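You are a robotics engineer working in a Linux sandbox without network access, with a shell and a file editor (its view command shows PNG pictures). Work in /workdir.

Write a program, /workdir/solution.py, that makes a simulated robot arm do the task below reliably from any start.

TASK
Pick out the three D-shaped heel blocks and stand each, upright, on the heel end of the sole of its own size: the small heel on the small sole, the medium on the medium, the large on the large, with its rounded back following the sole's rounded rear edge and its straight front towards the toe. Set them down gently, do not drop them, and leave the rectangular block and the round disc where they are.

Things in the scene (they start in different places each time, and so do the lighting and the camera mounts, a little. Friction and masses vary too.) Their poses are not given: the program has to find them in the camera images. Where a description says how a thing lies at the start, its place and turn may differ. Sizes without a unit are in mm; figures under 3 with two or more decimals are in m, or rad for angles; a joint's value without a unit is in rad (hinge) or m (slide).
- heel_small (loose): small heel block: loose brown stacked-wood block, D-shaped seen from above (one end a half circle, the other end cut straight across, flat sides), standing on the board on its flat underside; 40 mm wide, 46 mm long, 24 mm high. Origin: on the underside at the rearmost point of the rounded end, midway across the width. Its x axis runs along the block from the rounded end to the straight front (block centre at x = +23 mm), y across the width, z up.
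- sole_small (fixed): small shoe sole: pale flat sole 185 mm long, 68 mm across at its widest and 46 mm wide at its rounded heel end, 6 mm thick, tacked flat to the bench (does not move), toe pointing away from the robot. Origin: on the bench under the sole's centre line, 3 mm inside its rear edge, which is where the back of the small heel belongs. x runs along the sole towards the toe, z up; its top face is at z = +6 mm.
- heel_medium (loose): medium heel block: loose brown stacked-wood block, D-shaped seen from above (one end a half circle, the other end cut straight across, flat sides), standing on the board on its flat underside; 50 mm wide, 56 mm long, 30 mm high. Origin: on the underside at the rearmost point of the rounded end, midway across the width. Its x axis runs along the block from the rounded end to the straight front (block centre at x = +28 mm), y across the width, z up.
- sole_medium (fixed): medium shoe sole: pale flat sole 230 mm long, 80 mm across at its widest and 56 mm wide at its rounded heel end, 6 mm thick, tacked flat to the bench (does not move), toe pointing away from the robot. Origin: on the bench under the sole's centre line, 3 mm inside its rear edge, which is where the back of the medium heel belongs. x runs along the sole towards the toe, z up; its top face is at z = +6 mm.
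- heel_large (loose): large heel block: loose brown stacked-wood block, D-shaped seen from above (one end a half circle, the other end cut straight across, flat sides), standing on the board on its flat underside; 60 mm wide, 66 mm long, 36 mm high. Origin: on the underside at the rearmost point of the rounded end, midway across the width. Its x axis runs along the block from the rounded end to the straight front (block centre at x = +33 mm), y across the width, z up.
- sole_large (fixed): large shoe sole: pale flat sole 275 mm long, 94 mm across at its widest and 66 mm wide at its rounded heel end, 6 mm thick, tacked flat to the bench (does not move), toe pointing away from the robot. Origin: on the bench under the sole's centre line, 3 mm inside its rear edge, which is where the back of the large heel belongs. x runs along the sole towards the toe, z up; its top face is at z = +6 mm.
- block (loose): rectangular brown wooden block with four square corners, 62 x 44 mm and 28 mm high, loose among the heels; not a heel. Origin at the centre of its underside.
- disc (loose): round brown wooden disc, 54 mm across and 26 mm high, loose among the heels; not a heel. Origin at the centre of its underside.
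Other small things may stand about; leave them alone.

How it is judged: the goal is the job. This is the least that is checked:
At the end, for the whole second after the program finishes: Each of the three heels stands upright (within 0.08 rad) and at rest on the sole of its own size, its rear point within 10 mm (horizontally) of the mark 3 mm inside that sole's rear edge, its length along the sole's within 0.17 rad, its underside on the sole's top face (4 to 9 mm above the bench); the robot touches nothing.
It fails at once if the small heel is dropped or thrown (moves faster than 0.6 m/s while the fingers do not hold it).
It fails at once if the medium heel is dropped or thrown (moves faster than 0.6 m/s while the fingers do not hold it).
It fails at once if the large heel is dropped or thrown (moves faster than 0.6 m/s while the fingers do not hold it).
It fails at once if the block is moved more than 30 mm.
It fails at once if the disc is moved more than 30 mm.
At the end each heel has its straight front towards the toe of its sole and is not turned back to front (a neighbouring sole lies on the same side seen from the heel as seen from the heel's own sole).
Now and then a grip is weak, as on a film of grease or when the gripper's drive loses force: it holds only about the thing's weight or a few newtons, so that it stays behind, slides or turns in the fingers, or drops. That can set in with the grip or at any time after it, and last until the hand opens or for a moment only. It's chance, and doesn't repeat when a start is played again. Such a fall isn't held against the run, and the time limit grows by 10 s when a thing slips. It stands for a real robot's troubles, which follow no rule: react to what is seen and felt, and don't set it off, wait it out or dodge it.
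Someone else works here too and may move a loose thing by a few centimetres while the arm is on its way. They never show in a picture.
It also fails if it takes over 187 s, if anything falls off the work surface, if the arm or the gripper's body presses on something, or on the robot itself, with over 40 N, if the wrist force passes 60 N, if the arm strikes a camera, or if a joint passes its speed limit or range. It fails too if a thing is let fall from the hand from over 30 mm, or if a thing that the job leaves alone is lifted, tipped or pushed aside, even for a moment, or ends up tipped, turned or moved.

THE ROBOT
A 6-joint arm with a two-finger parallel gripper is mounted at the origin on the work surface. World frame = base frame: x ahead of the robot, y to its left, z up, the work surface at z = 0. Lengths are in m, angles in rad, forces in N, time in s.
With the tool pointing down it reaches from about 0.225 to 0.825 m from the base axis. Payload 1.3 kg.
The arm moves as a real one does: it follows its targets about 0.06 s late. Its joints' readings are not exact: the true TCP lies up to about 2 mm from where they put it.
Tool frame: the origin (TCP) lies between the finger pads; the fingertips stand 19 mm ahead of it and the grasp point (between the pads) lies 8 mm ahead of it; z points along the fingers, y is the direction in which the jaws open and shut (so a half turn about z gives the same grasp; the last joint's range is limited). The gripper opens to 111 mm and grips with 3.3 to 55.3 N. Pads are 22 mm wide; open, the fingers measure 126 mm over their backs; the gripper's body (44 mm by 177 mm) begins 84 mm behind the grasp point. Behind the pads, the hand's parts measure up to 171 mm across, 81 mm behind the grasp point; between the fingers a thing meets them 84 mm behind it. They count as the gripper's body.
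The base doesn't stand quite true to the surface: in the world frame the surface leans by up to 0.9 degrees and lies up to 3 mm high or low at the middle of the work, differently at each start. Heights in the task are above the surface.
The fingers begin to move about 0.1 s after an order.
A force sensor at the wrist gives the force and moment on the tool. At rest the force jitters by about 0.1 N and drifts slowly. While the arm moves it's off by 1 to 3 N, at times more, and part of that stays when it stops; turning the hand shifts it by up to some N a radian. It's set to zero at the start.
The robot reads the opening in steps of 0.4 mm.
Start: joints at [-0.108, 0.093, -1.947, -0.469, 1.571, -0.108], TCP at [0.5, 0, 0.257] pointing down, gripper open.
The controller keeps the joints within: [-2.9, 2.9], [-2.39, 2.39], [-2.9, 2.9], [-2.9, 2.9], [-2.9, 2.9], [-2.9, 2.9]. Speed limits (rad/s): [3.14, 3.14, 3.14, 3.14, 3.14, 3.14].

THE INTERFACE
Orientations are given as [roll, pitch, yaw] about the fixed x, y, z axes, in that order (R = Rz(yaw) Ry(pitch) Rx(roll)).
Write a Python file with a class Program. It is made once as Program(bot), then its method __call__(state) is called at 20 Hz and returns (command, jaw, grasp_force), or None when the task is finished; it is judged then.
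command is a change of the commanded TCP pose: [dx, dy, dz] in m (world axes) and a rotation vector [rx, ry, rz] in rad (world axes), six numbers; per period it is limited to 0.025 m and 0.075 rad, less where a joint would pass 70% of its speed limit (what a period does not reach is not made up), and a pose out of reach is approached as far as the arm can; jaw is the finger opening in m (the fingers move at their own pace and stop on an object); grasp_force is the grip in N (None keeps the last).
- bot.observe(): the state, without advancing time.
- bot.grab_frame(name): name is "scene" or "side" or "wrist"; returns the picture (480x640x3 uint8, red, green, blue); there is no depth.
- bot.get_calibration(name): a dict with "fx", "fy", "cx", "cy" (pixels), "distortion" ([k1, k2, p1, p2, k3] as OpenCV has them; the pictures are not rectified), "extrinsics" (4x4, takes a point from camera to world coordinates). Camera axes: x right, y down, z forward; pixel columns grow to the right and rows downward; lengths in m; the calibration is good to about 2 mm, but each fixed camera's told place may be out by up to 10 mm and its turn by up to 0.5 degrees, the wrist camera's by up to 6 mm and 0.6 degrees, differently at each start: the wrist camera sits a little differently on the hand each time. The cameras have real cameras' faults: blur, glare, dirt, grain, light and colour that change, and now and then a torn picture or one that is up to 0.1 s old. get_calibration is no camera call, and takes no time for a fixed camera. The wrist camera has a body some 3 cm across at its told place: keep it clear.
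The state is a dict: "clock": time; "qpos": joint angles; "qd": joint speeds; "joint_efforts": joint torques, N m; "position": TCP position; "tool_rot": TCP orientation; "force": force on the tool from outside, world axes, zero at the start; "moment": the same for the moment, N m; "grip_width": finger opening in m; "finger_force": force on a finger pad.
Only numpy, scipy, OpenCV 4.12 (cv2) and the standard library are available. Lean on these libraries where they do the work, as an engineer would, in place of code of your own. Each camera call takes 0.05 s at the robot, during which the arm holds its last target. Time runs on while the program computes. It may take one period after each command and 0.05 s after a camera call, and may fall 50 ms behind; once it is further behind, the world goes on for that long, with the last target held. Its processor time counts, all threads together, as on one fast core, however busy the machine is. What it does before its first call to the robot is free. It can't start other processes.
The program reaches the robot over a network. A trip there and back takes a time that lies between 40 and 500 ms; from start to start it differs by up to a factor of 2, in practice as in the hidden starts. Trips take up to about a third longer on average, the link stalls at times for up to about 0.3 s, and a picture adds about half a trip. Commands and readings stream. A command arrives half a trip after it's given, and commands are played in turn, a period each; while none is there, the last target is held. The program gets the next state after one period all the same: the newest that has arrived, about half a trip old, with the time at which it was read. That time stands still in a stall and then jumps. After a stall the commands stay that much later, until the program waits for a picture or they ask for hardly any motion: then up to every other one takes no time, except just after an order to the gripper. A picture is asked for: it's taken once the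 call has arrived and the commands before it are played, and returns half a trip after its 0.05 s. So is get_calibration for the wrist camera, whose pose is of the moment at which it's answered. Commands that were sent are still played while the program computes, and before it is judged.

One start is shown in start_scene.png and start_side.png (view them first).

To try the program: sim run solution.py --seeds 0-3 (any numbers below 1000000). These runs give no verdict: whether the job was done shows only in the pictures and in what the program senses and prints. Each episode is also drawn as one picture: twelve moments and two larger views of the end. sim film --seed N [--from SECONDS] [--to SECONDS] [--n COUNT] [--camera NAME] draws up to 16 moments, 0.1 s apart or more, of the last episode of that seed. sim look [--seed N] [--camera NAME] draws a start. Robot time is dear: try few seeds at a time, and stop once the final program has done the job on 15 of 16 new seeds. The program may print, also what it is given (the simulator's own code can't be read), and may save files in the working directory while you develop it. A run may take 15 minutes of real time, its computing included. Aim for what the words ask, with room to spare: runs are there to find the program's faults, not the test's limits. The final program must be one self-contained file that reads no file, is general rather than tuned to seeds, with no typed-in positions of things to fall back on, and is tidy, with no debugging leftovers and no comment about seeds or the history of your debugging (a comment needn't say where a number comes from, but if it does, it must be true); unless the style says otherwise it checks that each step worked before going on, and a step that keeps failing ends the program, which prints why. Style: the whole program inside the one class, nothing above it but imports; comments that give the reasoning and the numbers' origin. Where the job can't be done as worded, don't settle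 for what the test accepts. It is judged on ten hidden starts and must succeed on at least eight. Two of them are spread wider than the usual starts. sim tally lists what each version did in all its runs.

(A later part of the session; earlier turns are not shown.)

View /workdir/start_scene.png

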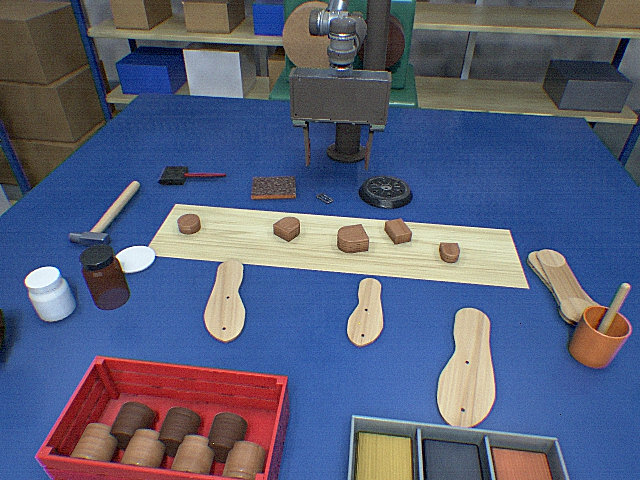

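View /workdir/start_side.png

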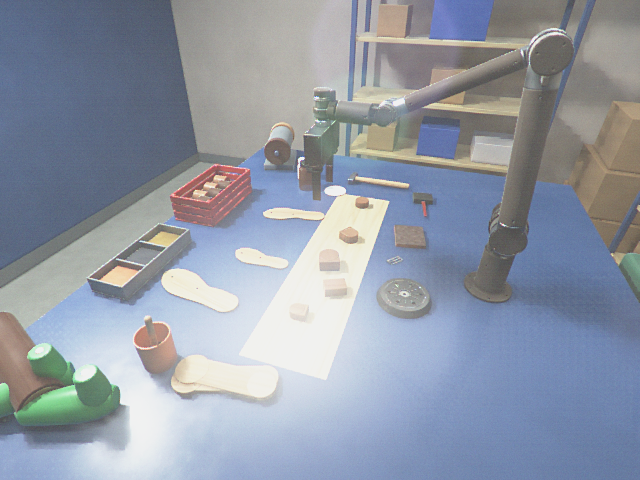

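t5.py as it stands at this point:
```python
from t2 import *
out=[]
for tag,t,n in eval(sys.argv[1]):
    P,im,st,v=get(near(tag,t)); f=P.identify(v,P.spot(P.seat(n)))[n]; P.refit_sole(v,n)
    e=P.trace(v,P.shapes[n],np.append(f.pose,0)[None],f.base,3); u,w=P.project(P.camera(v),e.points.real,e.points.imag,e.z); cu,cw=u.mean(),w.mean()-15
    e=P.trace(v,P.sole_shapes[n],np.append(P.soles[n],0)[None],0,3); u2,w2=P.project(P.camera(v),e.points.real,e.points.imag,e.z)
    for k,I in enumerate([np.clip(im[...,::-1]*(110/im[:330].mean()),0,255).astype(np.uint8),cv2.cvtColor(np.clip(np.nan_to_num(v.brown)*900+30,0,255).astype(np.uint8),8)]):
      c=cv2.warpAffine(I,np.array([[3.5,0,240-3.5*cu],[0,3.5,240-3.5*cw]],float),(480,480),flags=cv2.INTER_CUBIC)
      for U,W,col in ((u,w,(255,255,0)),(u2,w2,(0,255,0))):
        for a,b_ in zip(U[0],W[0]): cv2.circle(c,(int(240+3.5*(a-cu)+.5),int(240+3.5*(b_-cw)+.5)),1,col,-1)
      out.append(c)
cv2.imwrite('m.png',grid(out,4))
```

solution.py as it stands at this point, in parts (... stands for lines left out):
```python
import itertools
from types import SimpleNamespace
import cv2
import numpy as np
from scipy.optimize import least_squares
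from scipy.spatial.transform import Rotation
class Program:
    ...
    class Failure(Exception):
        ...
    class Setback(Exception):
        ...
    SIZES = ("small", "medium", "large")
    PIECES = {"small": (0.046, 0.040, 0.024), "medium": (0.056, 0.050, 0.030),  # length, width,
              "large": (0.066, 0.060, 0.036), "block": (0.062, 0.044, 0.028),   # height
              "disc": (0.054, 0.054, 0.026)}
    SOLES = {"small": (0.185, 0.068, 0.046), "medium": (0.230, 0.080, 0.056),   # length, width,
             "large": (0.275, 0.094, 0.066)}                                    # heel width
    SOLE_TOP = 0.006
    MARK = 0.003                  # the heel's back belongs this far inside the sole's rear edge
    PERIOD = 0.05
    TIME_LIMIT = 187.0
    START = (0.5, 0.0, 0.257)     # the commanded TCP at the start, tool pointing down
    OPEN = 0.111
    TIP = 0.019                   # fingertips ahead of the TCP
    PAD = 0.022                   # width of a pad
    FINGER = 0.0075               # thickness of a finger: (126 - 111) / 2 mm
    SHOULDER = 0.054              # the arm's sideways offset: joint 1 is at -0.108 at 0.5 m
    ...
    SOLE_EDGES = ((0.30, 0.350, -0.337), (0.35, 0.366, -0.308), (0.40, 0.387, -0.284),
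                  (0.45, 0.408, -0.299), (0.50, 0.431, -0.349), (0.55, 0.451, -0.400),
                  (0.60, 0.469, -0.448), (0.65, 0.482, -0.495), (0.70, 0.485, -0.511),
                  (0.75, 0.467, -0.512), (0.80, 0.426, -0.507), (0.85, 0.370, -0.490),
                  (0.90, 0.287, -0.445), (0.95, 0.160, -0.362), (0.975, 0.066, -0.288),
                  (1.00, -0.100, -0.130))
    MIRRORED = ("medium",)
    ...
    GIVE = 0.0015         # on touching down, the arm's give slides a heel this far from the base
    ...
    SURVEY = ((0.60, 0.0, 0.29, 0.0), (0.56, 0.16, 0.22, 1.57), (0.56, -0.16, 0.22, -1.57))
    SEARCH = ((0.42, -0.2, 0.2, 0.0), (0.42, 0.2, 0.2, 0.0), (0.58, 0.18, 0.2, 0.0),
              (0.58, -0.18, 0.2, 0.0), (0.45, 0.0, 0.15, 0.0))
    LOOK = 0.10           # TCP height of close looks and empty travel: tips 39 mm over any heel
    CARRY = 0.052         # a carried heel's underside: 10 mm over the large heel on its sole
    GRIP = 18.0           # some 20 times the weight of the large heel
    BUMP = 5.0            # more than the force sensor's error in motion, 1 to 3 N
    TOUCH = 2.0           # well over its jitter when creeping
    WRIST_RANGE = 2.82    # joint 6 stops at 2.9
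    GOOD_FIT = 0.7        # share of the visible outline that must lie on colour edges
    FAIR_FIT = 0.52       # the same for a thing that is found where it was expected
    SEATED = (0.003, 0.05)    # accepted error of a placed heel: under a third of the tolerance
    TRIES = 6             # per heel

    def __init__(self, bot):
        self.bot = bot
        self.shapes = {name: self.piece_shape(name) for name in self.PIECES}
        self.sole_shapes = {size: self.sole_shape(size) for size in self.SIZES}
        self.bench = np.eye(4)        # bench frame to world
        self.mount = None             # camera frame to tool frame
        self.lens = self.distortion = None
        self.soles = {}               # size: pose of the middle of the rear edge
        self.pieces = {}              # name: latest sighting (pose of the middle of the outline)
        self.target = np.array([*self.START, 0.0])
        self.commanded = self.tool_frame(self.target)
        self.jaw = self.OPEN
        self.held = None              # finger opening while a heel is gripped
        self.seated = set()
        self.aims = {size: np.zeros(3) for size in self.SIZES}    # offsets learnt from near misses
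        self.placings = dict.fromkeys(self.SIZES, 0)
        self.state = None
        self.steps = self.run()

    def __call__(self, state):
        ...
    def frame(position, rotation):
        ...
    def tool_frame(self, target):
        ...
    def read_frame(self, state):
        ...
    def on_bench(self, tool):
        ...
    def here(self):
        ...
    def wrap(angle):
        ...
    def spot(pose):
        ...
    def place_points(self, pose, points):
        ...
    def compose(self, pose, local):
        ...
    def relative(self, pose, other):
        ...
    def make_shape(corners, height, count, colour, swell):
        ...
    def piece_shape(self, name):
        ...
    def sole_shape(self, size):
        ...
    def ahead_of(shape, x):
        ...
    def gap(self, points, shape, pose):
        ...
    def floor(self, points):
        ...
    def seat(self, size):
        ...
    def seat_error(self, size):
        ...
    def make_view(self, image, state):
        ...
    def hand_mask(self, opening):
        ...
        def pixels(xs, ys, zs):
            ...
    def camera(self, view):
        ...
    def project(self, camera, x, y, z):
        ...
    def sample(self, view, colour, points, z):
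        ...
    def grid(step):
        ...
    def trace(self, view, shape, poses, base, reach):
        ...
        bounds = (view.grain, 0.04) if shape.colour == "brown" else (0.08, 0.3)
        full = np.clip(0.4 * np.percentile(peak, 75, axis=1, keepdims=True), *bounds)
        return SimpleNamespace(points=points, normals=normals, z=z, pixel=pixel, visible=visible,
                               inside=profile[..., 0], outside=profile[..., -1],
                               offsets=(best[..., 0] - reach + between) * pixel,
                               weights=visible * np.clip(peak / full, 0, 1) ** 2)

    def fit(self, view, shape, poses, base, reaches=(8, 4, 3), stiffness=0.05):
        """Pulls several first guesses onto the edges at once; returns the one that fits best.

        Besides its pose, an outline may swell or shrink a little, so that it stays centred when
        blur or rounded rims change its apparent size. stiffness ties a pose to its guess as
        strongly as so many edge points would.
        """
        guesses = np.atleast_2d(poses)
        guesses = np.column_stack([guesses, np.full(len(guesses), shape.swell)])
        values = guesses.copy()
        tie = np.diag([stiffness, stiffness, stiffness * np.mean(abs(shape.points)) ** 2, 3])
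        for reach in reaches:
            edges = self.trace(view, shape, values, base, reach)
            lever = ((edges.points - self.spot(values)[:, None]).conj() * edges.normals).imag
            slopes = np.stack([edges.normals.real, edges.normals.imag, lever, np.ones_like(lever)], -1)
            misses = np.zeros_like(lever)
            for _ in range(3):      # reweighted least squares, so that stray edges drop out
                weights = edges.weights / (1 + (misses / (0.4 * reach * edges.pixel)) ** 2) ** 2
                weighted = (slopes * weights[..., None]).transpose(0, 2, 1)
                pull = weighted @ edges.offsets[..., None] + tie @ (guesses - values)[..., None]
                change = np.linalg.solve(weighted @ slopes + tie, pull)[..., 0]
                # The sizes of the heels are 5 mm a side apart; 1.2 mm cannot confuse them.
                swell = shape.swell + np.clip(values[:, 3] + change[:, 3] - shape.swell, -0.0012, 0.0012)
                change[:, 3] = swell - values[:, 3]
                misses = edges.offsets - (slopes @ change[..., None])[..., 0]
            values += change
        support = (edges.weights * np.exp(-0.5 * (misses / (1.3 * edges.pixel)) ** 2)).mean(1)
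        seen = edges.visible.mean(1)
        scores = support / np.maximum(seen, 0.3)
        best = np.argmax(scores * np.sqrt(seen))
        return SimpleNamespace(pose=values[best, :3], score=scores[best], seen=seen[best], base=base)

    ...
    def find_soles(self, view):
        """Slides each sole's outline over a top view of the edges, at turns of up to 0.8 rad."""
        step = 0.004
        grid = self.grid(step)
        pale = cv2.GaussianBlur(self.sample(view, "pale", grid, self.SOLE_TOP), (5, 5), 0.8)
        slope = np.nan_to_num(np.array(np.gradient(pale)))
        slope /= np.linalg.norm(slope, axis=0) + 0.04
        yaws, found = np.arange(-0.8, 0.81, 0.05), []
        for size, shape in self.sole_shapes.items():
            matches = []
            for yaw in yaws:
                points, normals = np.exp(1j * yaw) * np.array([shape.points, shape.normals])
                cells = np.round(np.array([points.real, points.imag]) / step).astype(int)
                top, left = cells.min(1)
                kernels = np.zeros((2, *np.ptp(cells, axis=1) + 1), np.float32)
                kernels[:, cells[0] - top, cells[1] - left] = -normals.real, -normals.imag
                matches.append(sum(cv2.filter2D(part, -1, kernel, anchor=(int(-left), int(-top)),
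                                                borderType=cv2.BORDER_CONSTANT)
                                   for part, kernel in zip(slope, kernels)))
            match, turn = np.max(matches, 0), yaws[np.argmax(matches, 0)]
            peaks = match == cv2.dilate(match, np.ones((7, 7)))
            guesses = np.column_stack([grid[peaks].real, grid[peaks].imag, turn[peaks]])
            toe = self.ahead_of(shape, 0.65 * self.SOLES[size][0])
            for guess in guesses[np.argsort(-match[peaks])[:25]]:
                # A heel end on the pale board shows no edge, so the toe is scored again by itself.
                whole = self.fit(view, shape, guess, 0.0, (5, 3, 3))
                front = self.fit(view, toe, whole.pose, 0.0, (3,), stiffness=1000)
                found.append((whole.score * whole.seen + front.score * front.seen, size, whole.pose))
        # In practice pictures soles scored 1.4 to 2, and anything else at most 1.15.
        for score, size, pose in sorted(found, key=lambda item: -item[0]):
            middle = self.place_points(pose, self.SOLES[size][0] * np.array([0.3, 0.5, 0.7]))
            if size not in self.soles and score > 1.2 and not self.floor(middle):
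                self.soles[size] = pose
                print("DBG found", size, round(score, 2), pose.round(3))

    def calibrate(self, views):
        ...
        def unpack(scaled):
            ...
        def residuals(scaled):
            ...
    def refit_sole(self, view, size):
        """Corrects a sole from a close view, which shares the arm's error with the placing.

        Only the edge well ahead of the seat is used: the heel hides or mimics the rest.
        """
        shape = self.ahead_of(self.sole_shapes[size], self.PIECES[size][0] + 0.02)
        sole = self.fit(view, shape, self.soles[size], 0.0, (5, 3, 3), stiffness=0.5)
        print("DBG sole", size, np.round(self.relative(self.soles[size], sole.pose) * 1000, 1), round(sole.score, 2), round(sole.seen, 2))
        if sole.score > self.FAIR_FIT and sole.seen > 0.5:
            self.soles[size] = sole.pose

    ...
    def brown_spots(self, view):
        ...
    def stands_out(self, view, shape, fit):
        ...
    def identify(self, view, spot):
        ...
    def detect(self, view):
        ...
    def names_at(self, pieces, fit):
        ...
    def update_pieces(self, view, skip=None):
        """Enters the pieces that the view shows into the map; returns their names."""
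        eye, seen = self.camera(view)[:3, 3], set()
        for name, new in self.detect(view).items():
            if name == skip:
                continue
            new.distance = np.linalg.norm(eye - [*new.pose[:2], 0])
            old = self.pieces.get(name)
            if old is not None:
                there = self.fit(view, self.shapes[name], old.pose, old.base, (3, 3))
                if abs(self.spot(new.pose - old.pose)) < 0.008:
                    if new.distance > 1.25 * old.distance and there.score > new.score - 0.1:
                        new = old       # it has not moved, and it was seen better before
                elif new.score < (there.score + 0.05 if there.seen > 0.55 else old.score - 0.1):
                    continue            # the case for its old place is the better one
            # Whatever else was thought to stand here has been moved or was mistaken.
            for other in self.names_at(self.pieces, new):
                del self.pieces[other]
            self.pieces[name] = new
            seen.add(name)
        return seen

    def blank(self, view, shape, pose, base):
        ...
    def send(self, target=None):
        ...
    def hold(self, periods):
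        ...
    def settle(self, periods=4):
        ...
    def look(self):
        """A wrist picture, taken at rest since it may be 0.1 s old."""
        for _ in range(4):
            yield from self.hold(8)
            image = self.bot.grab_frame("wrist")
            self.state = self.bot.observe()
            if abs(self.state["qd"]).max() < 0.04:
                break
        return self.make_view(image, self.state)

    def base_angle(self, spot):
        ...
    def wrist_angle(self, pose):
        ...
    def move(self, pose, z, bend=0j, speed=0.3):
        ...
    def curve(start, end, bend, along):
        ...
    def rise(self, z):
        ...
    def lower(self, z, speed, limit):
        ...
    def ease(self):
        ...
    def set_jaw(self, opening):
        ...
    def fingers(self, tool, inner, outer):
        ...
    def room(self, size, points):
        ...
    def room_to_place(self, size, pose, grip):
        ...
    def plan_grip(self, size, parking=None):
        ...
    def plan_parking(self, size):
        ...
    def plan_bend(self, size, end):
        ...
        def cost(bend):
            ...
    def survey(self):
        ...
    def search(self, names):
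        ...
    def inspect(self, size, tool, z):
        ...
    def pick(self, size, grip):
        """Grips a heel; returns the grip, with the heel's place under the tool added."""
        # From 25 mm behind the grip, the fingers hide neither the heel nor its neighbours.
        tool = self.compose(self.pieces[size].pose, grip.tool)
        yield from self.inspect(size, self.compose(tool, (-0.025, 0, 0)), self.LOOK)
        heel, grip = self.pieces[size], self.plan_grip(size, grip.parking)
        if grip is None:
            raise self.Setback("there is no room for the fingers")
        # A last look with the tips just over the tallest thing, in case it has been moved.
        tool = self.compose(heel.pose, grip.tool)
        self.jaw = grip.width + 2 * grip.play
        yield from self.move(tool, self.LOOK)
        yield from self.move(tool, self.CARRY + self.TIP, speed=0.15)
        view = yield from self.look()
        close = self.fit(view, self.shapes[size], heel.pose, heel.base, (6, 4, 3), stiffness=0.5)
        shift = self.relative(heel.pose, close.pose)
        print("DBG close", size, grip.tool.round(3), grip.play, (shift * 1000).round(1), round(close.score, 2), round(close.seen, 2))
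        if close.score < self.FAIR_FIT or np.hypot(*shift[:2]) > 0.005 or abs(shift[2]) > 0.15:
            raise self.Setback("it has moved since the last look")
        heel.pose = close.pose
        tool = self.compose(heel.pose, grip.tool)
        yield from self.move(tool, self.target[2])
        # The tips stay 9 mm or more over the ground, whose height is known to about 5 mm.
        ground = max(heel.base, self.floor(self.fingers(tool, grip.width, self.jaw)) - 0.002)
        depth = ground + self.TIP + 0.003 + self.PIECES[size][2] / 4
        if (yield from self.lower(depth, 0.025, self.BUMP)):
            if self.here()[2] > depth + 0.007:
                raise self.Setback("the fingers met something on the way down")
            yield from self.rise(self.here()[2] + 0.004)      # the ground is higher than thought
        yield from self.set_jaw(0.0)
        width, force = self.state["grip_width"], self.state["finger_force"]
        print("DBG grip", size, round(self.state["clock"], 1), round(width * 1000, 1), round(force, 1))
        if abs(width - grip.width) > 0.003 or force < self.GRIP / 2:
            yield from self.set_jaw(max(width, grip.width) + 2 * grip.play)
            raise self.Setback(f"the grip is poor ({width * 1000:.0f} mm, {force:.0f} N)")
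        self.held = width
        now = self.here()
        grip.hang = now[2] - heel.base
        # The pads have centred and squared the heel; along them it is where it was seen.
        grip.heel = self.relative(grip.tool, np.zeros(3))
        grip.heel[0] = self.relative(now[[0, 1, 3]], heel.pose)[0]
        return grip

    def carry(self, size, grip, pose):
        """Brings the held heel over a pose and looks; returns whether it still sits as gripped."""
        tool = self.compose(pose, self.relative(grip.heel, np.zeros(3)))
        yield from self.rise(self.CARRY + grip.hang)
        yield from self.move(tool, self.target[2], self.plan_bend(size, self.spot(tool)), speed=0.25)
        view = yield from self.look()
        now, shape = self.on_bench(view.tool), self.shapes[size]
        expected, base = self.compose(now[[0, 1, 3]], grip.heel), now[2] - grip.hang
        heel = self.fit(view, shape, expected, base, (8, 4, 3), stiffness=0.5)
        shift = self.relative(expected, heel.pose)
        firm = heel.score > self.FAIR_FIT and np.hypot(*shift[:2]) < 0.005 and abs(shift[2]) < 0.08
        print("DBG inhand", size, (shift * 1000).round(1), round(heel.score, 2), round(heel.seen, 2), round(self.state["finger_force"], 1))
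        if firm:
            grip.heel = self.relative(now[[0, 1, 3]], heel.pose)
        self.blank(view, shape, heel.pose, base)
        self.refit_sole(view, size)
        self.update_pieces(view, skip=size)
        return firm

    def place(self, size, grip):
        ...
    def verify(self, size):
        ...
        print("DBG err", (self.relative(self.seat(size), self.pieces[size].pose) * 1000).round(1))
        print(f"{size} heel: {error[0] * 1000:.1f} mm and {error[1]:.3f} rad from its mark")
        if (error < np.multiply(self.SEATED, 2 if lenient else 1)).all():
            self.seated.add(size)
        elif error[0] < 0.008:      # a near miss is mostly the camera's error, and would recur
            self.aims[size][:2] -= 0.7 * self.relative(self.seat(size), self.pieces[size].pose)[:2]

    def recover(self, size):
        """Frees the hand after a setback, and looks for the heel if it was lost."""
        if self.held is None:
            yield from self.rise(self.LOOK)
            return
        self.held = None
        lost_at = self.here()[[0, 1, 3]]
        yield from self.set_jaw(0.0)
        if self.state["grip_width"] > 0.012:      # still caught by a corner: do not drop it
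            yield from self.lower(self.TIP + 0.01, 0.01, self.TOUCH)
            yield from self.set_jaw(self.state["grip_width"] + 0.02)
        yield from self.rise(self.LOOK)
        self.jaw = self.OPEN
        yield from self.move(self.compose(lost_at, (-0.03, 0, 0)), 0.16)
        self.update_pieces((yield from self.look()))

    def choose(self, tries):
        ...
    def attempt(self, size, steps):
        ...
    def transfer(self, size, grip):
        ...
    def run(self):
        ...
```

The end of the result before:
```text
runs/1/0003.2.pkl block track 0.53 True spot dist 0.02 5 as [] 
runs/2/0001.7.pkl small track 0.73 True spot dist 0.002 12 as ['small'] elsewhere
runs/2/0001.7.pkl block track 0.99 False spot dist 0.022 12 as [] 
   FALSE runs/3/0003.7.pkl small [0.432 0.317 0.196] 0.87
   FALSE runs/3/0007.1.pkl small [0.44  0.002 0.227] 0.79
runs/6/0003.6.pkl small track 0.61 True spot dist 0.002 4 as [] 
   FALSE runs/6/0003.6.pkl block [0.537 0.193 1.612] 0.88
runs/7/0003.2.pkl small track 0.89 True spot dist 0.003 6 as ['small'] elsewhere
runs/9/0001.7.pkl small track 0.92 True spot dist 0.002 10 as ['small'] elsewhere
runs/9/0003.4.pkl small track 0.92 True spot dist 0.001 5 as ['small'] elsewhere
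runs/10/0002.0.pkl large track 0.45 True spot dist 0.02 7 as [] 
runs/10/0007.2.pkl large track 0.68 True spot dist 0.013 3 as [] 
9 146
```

```bash
cd /workdir; python3 t5.py "((8,59.1,'medium'),(8,103.1,'medium'),(8,81.2,'small'),(8,37.1,'large'),(12,58,'medium'),(11,86,'small'))"
```

View /workdir/m.png

```text
DBG sole medium [-0.8  0.1 -0.2] 0.93 1.0
DBG sole medium [ 0.4 -0.2 -1.5] 0.93 1.0
DBG sole small [-0.9  0.2 -1.7] 0.99 1.0
DBG sole large [-0.7  0.6 -3.5] 0.99 0.88
DBG sole medium [-2.1 -2.  -4.8] 0.98 1.0
DBG sole small [1.2 0.  7.2] 0.98 1.0
```

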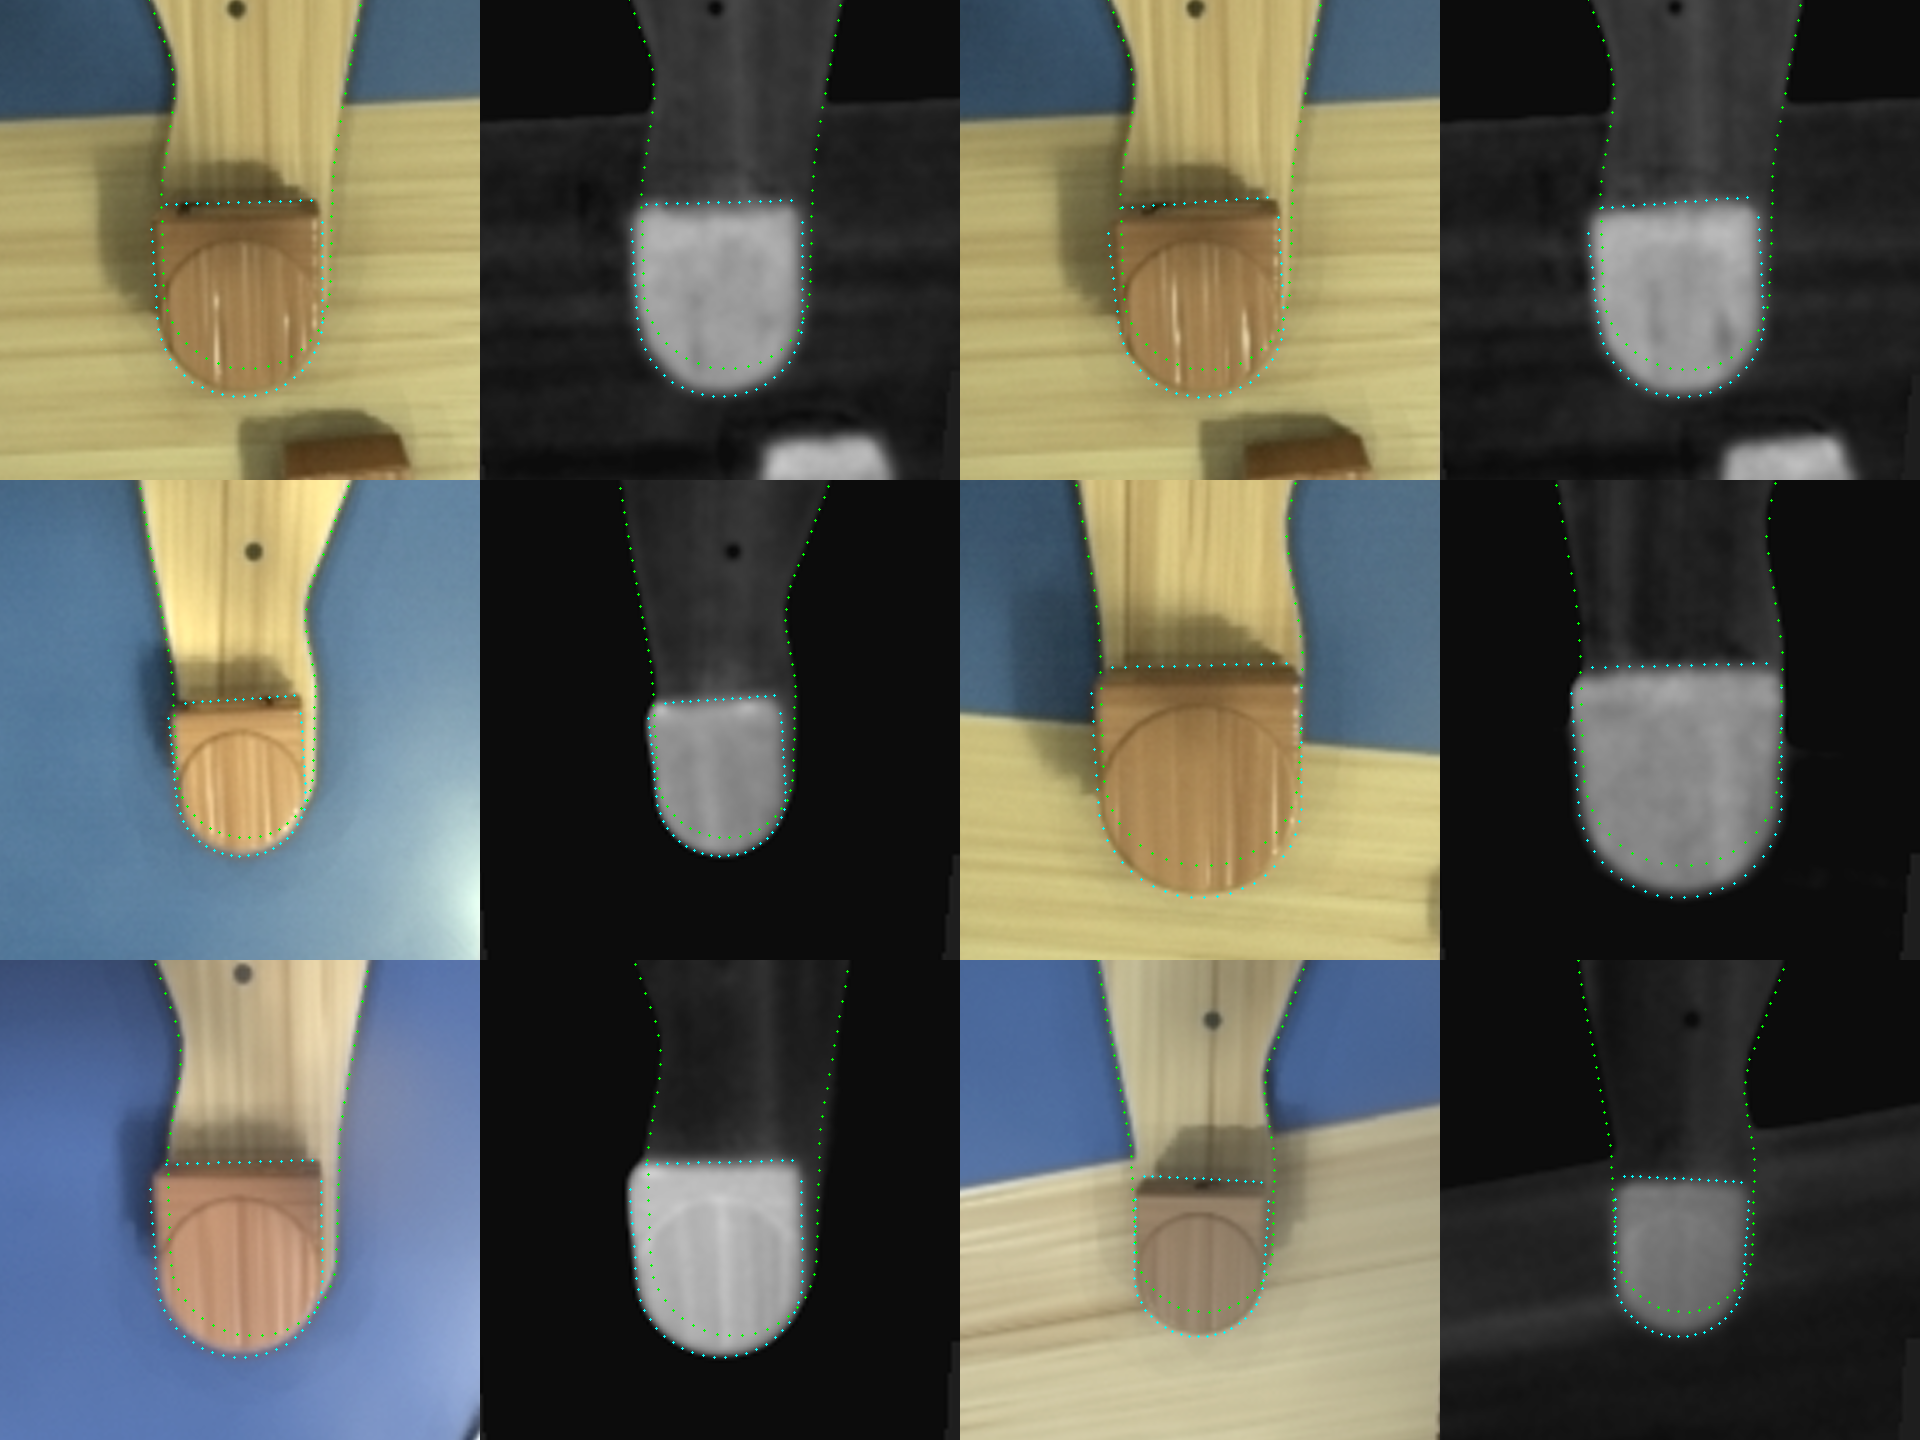

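```bash
cd /workdir; cp solution.py src.py; python3 - <<'E'
s=open('src.py').read()
def rep(a,b):
    global s
    assert s.count(a)==1,(s.count(a),a)
    s=s.replace(a,b)
rep("reaches=(8, 4, 3), stiffness=0.05):","reaches, stiffness=(0.05, 0.05)):")
rep("""stiffness ties a pose to its guess as
        strongly as so many edge points would.""","""stiffness ties place and turn to the
        guess, each as strongly as so many edge points would.""")
rep("""        tie = np.diag([stiffness, stiffness, stiffness * np.mean(abs(shape.points)) ** 2, 3])
""","""        place, turn = stiffness
        tie = np.diag([place, place, turn * np.mean(abs(shape.points)) ** 2, 3])
""")
rep("stiffness=1000)","(1000, 1000))")
rep("(5, 3, 3), stiffness=0.5)","(5, 3, 3), (0.5, 0.5))")
rep("(6, 4, 3), stiffness=0.5)","(6, 4, 3), (0.5, 0.1))")
rep("""            # Whatever else was thought to stand here has been moved or was mistaken.
            for other in self.names_at(self.pieces, new):
""","""            # Whatever else was thought to stand here has been moved or was mistaken, unless
            # this is a partial view, in which one shape easily passes for another.
            others = set(self.names_at(self.pieces, new)) - {name}
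            if others and new.seen < 0.9:
                continue
            for other in others:
""")
rep("""        self.aims = {size: np.zeros(3) for size in self.SIZES}    # offsets learnt from near misses
""","")
a=s.index("    def carry("); b=s.index("    def recover(")
s=s[:a]+'''    def tool_over(self, pose, grip):
        """Where the tool must be for the held heel to come down at the pose."""
        tool = self.compose(pose, self.relative(grip.heel, np.zeros(3)))
        tool[:2] *= 1 - self.GIVE / np.hypot(*tool[:2])
        return tool

    def carry(self, size, grip, pose):
        tool = self.tool_over(pose, grip)
        yield from self.rise(self.CARRY + grip.hang)
        yield from self.move(tool, self.target[2], self.plan_bend(size, self.spot(tool)), speed=0.25)

    def sight(self, size, grip):
        """Measures the held heel and what lies below it in one picture, so that the errors of
        camera and arm cancel. Returns whether the heel still sits in the fingers as gripped."""
        view = yield from self.look()
        now, shape = self.on_bench(view.tool), self.shapes[size]
        expected, base = self.compose(now[[0, 1, 3]], grip.heel), now[2] - grip.hang
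        # The pads fix the heel's turn better than the little that shows of its outline.
        heel = self.fit(view, shape, expected, base, (8, 4, 3), (0.5, 1000))
        firm = heel.score > self.FAIR_FIT and abs(self.spot(heel.pose - expected)) < 0.005
        print("DBG inhand", size, (self.relative(expected, heel.pose) * 1000).round(1), round(heel.score, 2), round(heel.seen, 2), round(self.state["finger_force"], 1))
        if firm:
            grip.heel = self.relative(now[[0, 1, 3]], heel.pose)
        self.blank(view, shape, heel.pose, base)
        self.refit_sole(view, size)
        self.update_pieces(view, skip=size)
        return firm

    def place(self, size, grip):
        """Sets the held heel down on its seat or parking place; returns whether on its seat."""
        origin = self.pieces.pop(size)
        aside, base = grip.parking, self.SOLE_TOP if grip.parking is None else 0.0

        def goal():
            return self.seat(size) if aside is None else aside

        yield from self.carry(size, grip, goal())
        firm = yield from self.sight(size, grip)
        if self.room_to_place(size, goal(), grip) < 0:      # something has been put in the way
            aside, base = origin.pose, origin.base
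            yield from self.carry(size, grip, goal())
        yield from self.move(self.tool_over(goal(), grip), self.target[2])
        # The state is a network trip old, so the last stretch is crept: 9 mm, or as much as the
        # heel can have sunk in the fingers.
        touchdown = base + grip.hang
        if not (yield from self.lower(touchdown + (0.009 if firm else 0.024), 0.03, self.BUMP)):
            # Play in the joints lets the hand drift up to 4 mm unread; a second sight catches it.
            yield from self.sight(size, grip)
            yield from self.move(self.tool_over(goal(), grip), self.target[2])
            # If no touch is felt 6 mm past the mark, the heel is down and sliding in a weak grip.
            yield from self.lower(touchdown - 0.006, 0.006, self.TOUCH)
        yield from self.ease()
        print("DBG down", size, round(self.state["clock"], 1), "expected", round(touchdown * 1000, 1), "off", ((self.here() - self.target) * 1000).round(1), self.state["force"].round(1))
        self.held = None
        yield from self.set_jaw(grip.width + 2 * grip.play)
        if self.state["grip_width"] < grip.width + grip.play:
            raise self.Failure("the fingers do not open")
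        self.pieces[size] = SimpleNamespace(pose=goal(), base=base, score=0.0, distance=np.inf)
        yield from self.rise(self.LOOK)
        return aside is None

    def verify(self, size):
        """Measures a heel against its sole in one picture, and notes whether it sits well."""
        # Another try takes about 25 s. For a heel that has passed before or has been placed
        # twice, or if the others need the time, a somewhat larger error will do.
        lenient = (size in self.seated or self.placings[size] >= 2
                   or self.state["clock"] > self.TIME_LIMIT - 30 * (4 - len(self.seated)))
        self.seated.discard(size)
        view = yield from self.inspect(size, self.compose(self.seat(size), (-0.01, 0, 0)), 0.125)
        self.refit_sole(view, size)
        error = self.seat_error(size)
        print("DBG err", (self.relative(self.seat(size), self.pieces[size].pose) * 1000).round(1))
        print(f"{size} heel: {error[0] * 1000:.1f} mm and {error[1]:.3f} rad from its mark")
        if (error < (self.PASSABLE if lenient else self.SEATED)).all():
            self.seated.add(size)

'''+s[b:]
rep("""    SEATED = (0.003, 0.05)    # accepted error of a placed heel: under a third of the tolerance
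""","""    SEATED = (0.0035, 0.07)   # error of a well placed heel: the sole's rim round it is 3 mm
    PASSABLE = (0.006, 0.11)  # still inside the task's 10 mm and 0.17 rad by the measuring error
""")
open('src.py','w').write(s)
E
cat > mkdev.sh <<'E'
#!/bin/bash
# src.py -> solution.py (no debug lines) and dev.py (debug lines, saves every wrist view)
grep -v 'DBG' /workdir/src.py > /workdir/solution.py
python3 - <<'P'
s=open('/workdir/src.py').read()
s=s.replace("        return self.make_view(image, self.state)","""        import pickle,os
        if not hasattr(self,'tag'): self.tag=len(os.listdir('runs')); os.mkdir('runs/%d'%self.tag); print('TAG',self.tag)
        pickle.dump((image,self.state,self.mount,self.bench,self.lens,self.soles,self.pieces,self.held),open('runs/%d/%06.1f.pkl'%(self.tag,self.state['clock']),'wb'))
        return self.make_view(image, self.state)""")
open('/workdir/dev.py','w').write(s)
P
E
./mkdev.sh; sim run dev.py --seeds 106-111 > log2.txt; grep -E "seed|peaks|heel|TAG|Stop|Error|Trace|inhand|sole|err" log2.txt | grep -v drawn
```

```text
seed 106: ran (88.91 s, 4.31 s of it while the program computed)
  peaks (forces smoothed over 0.04 s; joint_speed as a share of its limit): {'wrist_N': 8.28, 'joint_speed': 0.43}
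    TAG 14
    DBG inhand small [ 1.  -1.9  0. ] 0.92 0.57 18.0
    DBG sole small [ 1.9 -1.9 -7.5] 0.98 1.0
    DBG inhand small [-0.  -0.3 -0. ] 0.92 0.57 18.0
    DBG sole small [-0.   0.1  2.6] 0.98 1.0
    DBG sole small [-0.5  0.1  0.2] 0.99 1.0
    DBG err [  0.8  -0.4 -20.9]
    small heel: 0.8 mm and 0.021 rad from its mark
    DBG inhand medium [ 0.1 -2.   0. ] 0.81 0.46 18.0
    DBG sole medium [-1.7 -2.2  4.7] 0.98 1.0
    DBG inhand medium [ 0.4 -0.2  0. ] 0.95 0.45 18.0
    DBG sole medium [ 0.6 -0.8  2. ] 0.98 0.85
    DBG sole medium [-1.7  0.4  0.2] 0.99 1.0
    DBG err [ 0.5 -0.2 -1. ]
    medium heel: 0.5 mm and 0.001 rad from its mark
    DBG inhand large [ 1.8  2.  -0. ] 0.88 0.46 18.0
    DBG sole large [ 1.3  2.3 -3.3] 0.97 0.96
    DBG inhand large [ 0.1 -0.2 -0. ] 0.87 0.46 18.0
    DBG sole large [ 0.6  0.5 -1.7] 0.96 0.98
    DBG sole large [-1.6 -2.   1.5] 0.99 0.85
    DBG err [-0.  -0.2 -3.7]
    large heel: 0.1 mm and 0.004 rad from its mark
    DBG sole small [0.1 0.1 0.4] 0.99 1.0
    DBG err [  0.9  -0.3 -16.8]
    small heel: 0.9 mm and 0.017 rad from its mark
    DBG sole medium [ 0.7  0.1 -0.7] 0.99 1.0
    DBG err [ 0.4 -0.3  1.5]
    medium heel: 0.5 mm and 0.001 rad from its mark
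    All three heels are seated after 87 s.
seed 107: ran (95.05 s, 4.71 s of it while the program computed)
  peaks (forces smoothed over 0.04 s; joint_speed as a share of its limit): {'wrist_N': 10.6, 'joint_speed': 0.37}
    TAG 16
    DBG inhand medium [-0.7 -2.2 -0. ] 0.77 0.46 18.0
    DBG sole medium [-0.7 -2.3 -3.9] 0.96 1.0
    DBG inhand medium [ 0.1 -1.1  0. ] 0.76 0.48 18.0
    DBG sole medium [ 1.1 -0.   3.8] 0.96 0.85
    DBG sole medium [-0.9  1.   2.1] 0.98 1.0
    DBG err [ 1.5  0.8 23.9]
    medium heel: 1.5 mm and 0.024 rad from its mark
    DBG inhand large [-0.1 -1.3 -0. ] 0.82 0.41 18.0
    DBG sole large [ 1.  -0.6 -4.9] 0.97 0.78
    DBG inhand large [ 0.1 -0.7  0. ] 0.82 0.41 18.0
    DBG sole large [0.6 1.3 4.9] 0.96 0.68
    DBG sole large [-2.7  0.7 -0.3] 0.97 0.85
    DBG err [ 3.4 -0.2 -6.4]
    large heel: 3.4 mm and 0.006 rad from its mark
    DBG inhand small [ 1.5 -1.5 -0. ] 0.71 0.61 18.0
    DBG sole small [ -0.2  -6.7 -22.6] 0.97 1.0
    DBG inhand small [ 0.3 -0.6  0. ] 0.85 0.62 18.0
    DBG sole small [ 1.2  2.4 17.8] 0.97 1.0
    DBG sole small [-0.7  0.6  0. ] 0.99 1.0
    DBG err [-0.2 -0.5 19.7]
    small heel: 1.0 mm and 0.020 rad from its mark
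    DBG sole medium [ 0.1 -0.4 -2.3] 0.98 1.0
    DBG err [1.2 0.7 8.7]
    medium heel: 1.3 mm and 0.009 rad from its mark
    DBG sole large [ 0.6  0.  -0.7] 0.97 0.82
    DBG err [ 3.3 -0.3 11.3]
    large heel: 3.3 mm and 0.011 rad from its mark
    All three heels are seated after 93 s.
seed 108: ran (94.06 s, 3.96 s of it while the program computed)
  peaks (forces smoothed over 0.04 s; joint_speed as a share of its limit): {'wrist_N': 7.22, 'joint_speed': 0.42}; upsets: ['heel_small was moved 27 mm at 5.8 s']
    TAG 17
    DBG inhand large [-0.1  0.3 -0. ] 0.92 0.45 18.0
    DBG sole large [-2.4  2.2 -3.8] 0.98 0.81
    DBG inhand large [0. 0. 0.] 0.96 0.45 18.0
    DBG sole large [ 0.2  0.4 -2.2] 0.99 0.69
    DBG sole large [-1.4 -0.2 -1.3] 0.98 0.88
    DBG err [ 0.5 -0.  -0.5]
    large heel: 0.5 mm and 0.001 rad from its mark
    DBG inhand medium [-0.7  0.3  0. ] 0.9 0.5 18.0
    DBG sole medium [0.2 1.4 7.9] 0.97 1.0
    DBG inhand medium [-0.  0.  0.] 0.88 0.5 18.0
    DBG sole medium [-0.1 -0.6 -2.9] 0.97 0.9
    DBG sole medium [-1.4 -0.3 -0.6] 0.98 1.0
    DBG err [ 0.1 -0.2 11.4]
    medium heel: 0.5 mm and 0.011 rad from its mark
    DBG inhand small [ 0.8 -0.6  0. ] 0.87 0.68 18.0
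    DBG sole small [ 0.2 -0.7 -9. ] 0.95 0.91
    DBG inhand small [-0.5 -1.  -0. ] 0.81 0.66 18.0
    DBG sole small [ 0.2 -0.1 -0.4] 0.93 0.92
    DBG sole small [ 0.6 -0.6  6. ] 0.99 1.0
    DBG err [-1.5  0.  14.7]
    small heel: 1.6 mm and 0.015 rad from its mark
    DBG sole medium [0.7 0.1 0.4] 0.98 1.0
    DBG err [ 0.3 -0.2 12.8]
    medium heel: 0.6 mm and 0.013 rad from its mark
    DBG sole large [0.4 0.2 0. ] 0.98 0.86
    DBG err [ 0.4 -0.  -2.5]
    large heel: 0.4 mm and 0.002 rad from its mark
    All three heels are seated after 92 s.
seed 109: ran (139.87 s, 4.97 s of it while the program computed)
  peaks (forces smoothed over 0.04 s; joint_speed as a share of its limit): {'wrist_N': 9.76, 'joint_speed': 0.49}
    TAG 15
    DBG inhand small [ 0.1 -0.5 -0. ] 0.75 0.54 17.8
    DBG sole small [-0.9 -0.4 -5.5] 0.92 1.0
    DBG inhand small [ 0.6 -0.1  0. ] 0.82 0.54 17.8
    DBG sole small [ 0.2  0.2 -0.3] 0.91 1.0
    DBG sole small [-0.7  0.2 -0.1] 0.92 1.0
    DBG err [ 0.6  0.5 89.5]
    small heel: 1.7 mm and 0.089 rad from its mark
    small heel at 48 s: the grip is poor (40 mm, 1 N)
    DBG inhand large [-0.5  0.6 -0. ] 0.6 0.36 18.0
    DBG sole large [ 1.1 -0.1 -7.8] 0.98 0.76
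    DBG inhand large [1.6 0.4 0. ] 0.82 0.39 18.0
    DBG sole large [ 1.   0.4 -0.7] 0.97 0.66
    DBG sole large [-1.8  0.1 -0.8] 0.98 0.84
    DBG err [-0.2 -0.7 51.1]
    large heel: 2.4 mm and 0.051 rad from its mark
    DBG inhand small [-0.2  0.  -0. ] 0.79 0.54 17.9
    DBG sole small [-0.4 -0.1 -0.2] 0.92 1.0
    DBG inhand small [ 1.   0.2 -0.1] 0.83 0.59 17.9
    DBG sole small [ 1.1 -0.1 -0.2] 0.91 1.0
    DBG sole small [-0.8 -0.1 -0.3] 0.92 1.0
    DBG err [  0.2  -0.2 -20.6]
    small heel: 0.3 mm and 0.021 rad from its mark
    medium heel at 107 s: the grip is poor (56 mm, 4 N)
    DBG inhand medium [-0.3  2.6  0.1] 0.94 0.66 18.0
    DBG sole medium [0.9 0.4 3. ] 0.94 0.95
    DBG inhand medium [-0.   0.7 -0. ] 0.87 0.64 18.0
    DBG sole medium [ 0.4 -0.   1. ] 0.93 0.95
    DBG sole medium [-1.4  0.3 -2.8] 0.98 1.0
    DBG err [ 0.8 -0.7 31. ]
    medium heel: 1.8 mm and 0.031 rad from its mark
    DBG sole large [0.7 1.4 1.9] 0.99 0.82
    DBG err [-0.5 -0.7 21. ]
    large heel: 1.5 mm and 0.021 rad from its mark
    DBG sole small [-0.2 -0.6 -0.5] 0.92 1.0
    DBG err [ 0.3 -0.4 21.5]
    small heel: 1.0 mm and 0.022 rad from its mark
    All three heels are seated after 138 s.
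seed 110: ran (103.38 s, 4.19 s of it while the program computed)
  peaks (forces smoothed over 0.04 s; joint_speed as a share of its limit): {'wrist_N': 9.19, 'joint_speed': 0.42}
    TAG 18
    DBG inhand large [0.5 0.4 0. ] 0.85 0.48 18.0
    DBG sole large [-0.9  1.2 -1.1] 0.98 0.8
    DBG inhand large [0.2 0.1 0. ] 0.85 0.48 18.0
    DBG sole large [ 0.3  0.2 -2.3] 0.98 0.68
    DBG sole large [-1.5 -0.  -1.4] 0.99 0.86
    DBG err [ 0.9 -0.5  8.7]
    large heel: 1.2 mm and 0.009 rad from its mark
    DBG inhand medium [ 0.8 -0.   0. ] 0.83 0.64 18.0
    DBG sole medium [-3.4  0.2  2.9] 0.98 1.0
    DBG inhand medium [ 0.2 -0.2  0. ] 0.9 0.64 18.0
    DBG sole medium [ 0.6 -0.2 -1.7] 0.99 0.86
    DBG sole medium [-0.8 -0.7 -2.4] 0.99 1.0
    DBG err [ 1.2  0.5 26.5]
    medium heel: 1.2 mm and 0.027 rad from its mark
    DBG inhand small [ 1.6 -0.1 -0. ] 0.91 0.59 18.0
    DBG sole small [ 0.1  0.5 -1.5] 0.99 1.0
    DBG inhand small [ 0.3  0.1 -0. ] 0.87 0.61 18.0
    DBG sole small [-0.3  0.3 -2.2] 0.98 1.0
    DBG sole small [-1.   0.1 -0.4] 0.99 1.0
    DBG err [0.  0.5 8.5]
    small heel: 0.3 mm and 0.008 rad from its mark
    DBG sole large [0.9 0.1 0.1] 0.99 0.85
    DBG err [ 0.7 -0.5 19. ]
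    large heel: 1.4 mm and 0.019 rad from its mark
    DBG sole medium [ 0.6 -0.   0.2] 0.99 1.0
    DBG err [ 1.1  0.5 18.5]
    medium heel: 1.1 mm and 0.018 rad from its mark
    All three heels are seated after 102 s.
seed 111: ran (108.02 s, 4.42 s of it while the program computed)
  peaks (forces smoothed over 0.04 s; joint_speed as a share of its limit): {'wrist_N': 9.39, 'joint_speed': 0.48}
    TAG 19
    DBG inhand small [-0.  0. -0.] 0.93 0.59 18.0
    DBG sole small [-0.9 -1.  -7.7] 0.99 1.0
    DBG inhand small [ 0.1 -0.1  0. ] 0.9 0.59 18.0
    DBG sole small [ 0.1  0.1 -0.7] 0.98 1.0
    DBG sole small [-0.9  0.2  0.9] 0.99 1.0
    DBG err [ 0.7  0.1 12.6]
    small heel: 0.7 mm and 0.013 rad from its mark
    DBG inhand large [0.7 0.1 0. ] 0.89 0.5 18.0
    DBG sole large [ 0.  -0.7 -4.7] 0.99 0.78
    DBG inhand large [-0.1  0.   0. ] 0.87 0.5 18.0
    DBG sole large [ 0.7 -0.1 -0.2] 0.98 0.66
    DBG sole large [-1.8  0.3 -0. ] 0.98 0.85
    DBG err [ 1.1 -0.2 22.9]
    large heel: 1.5 mm and 0.023 rad from its mark
    medium heel at 74 s: the grip is poor (56 mm, 4 N)
    DBG inhand medium [ 0.6 -1.2  0. ] 0.93 0.68 18.0
    DBG sole medium [-0.8 -0.2  1.1] 0.97 0.91
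    DBG inhand medium [0.4 0.2 0.1] 0.87 0.68 18.0
    DBG sole medium [-0.4 -0.9 -1.5] 0.95 0.94
    DBG sole medium [-0.  -0.2  0.1] 0.97 1.0
    DBG err [-1.8 -0.9 22.6]
    medium heel: 2.4 mm and 0.023 rad from its mark
    DBG sole large [ 0.3 -0.7 -0.4] 0.99 0.84
    DBG err [-0.2 -0.3  6.5]
    large heel: 0.5 mm and 0.006 rad from its mark
    DBG sole small [ 0.3 -0.7 -2.1] 0.99 1.0
    DBG err [ 0.3 -0.2  9.6]
    small heel: 0.5 mm and 0.010 rad from its mark
    All three heels are seated after 106 s.
```

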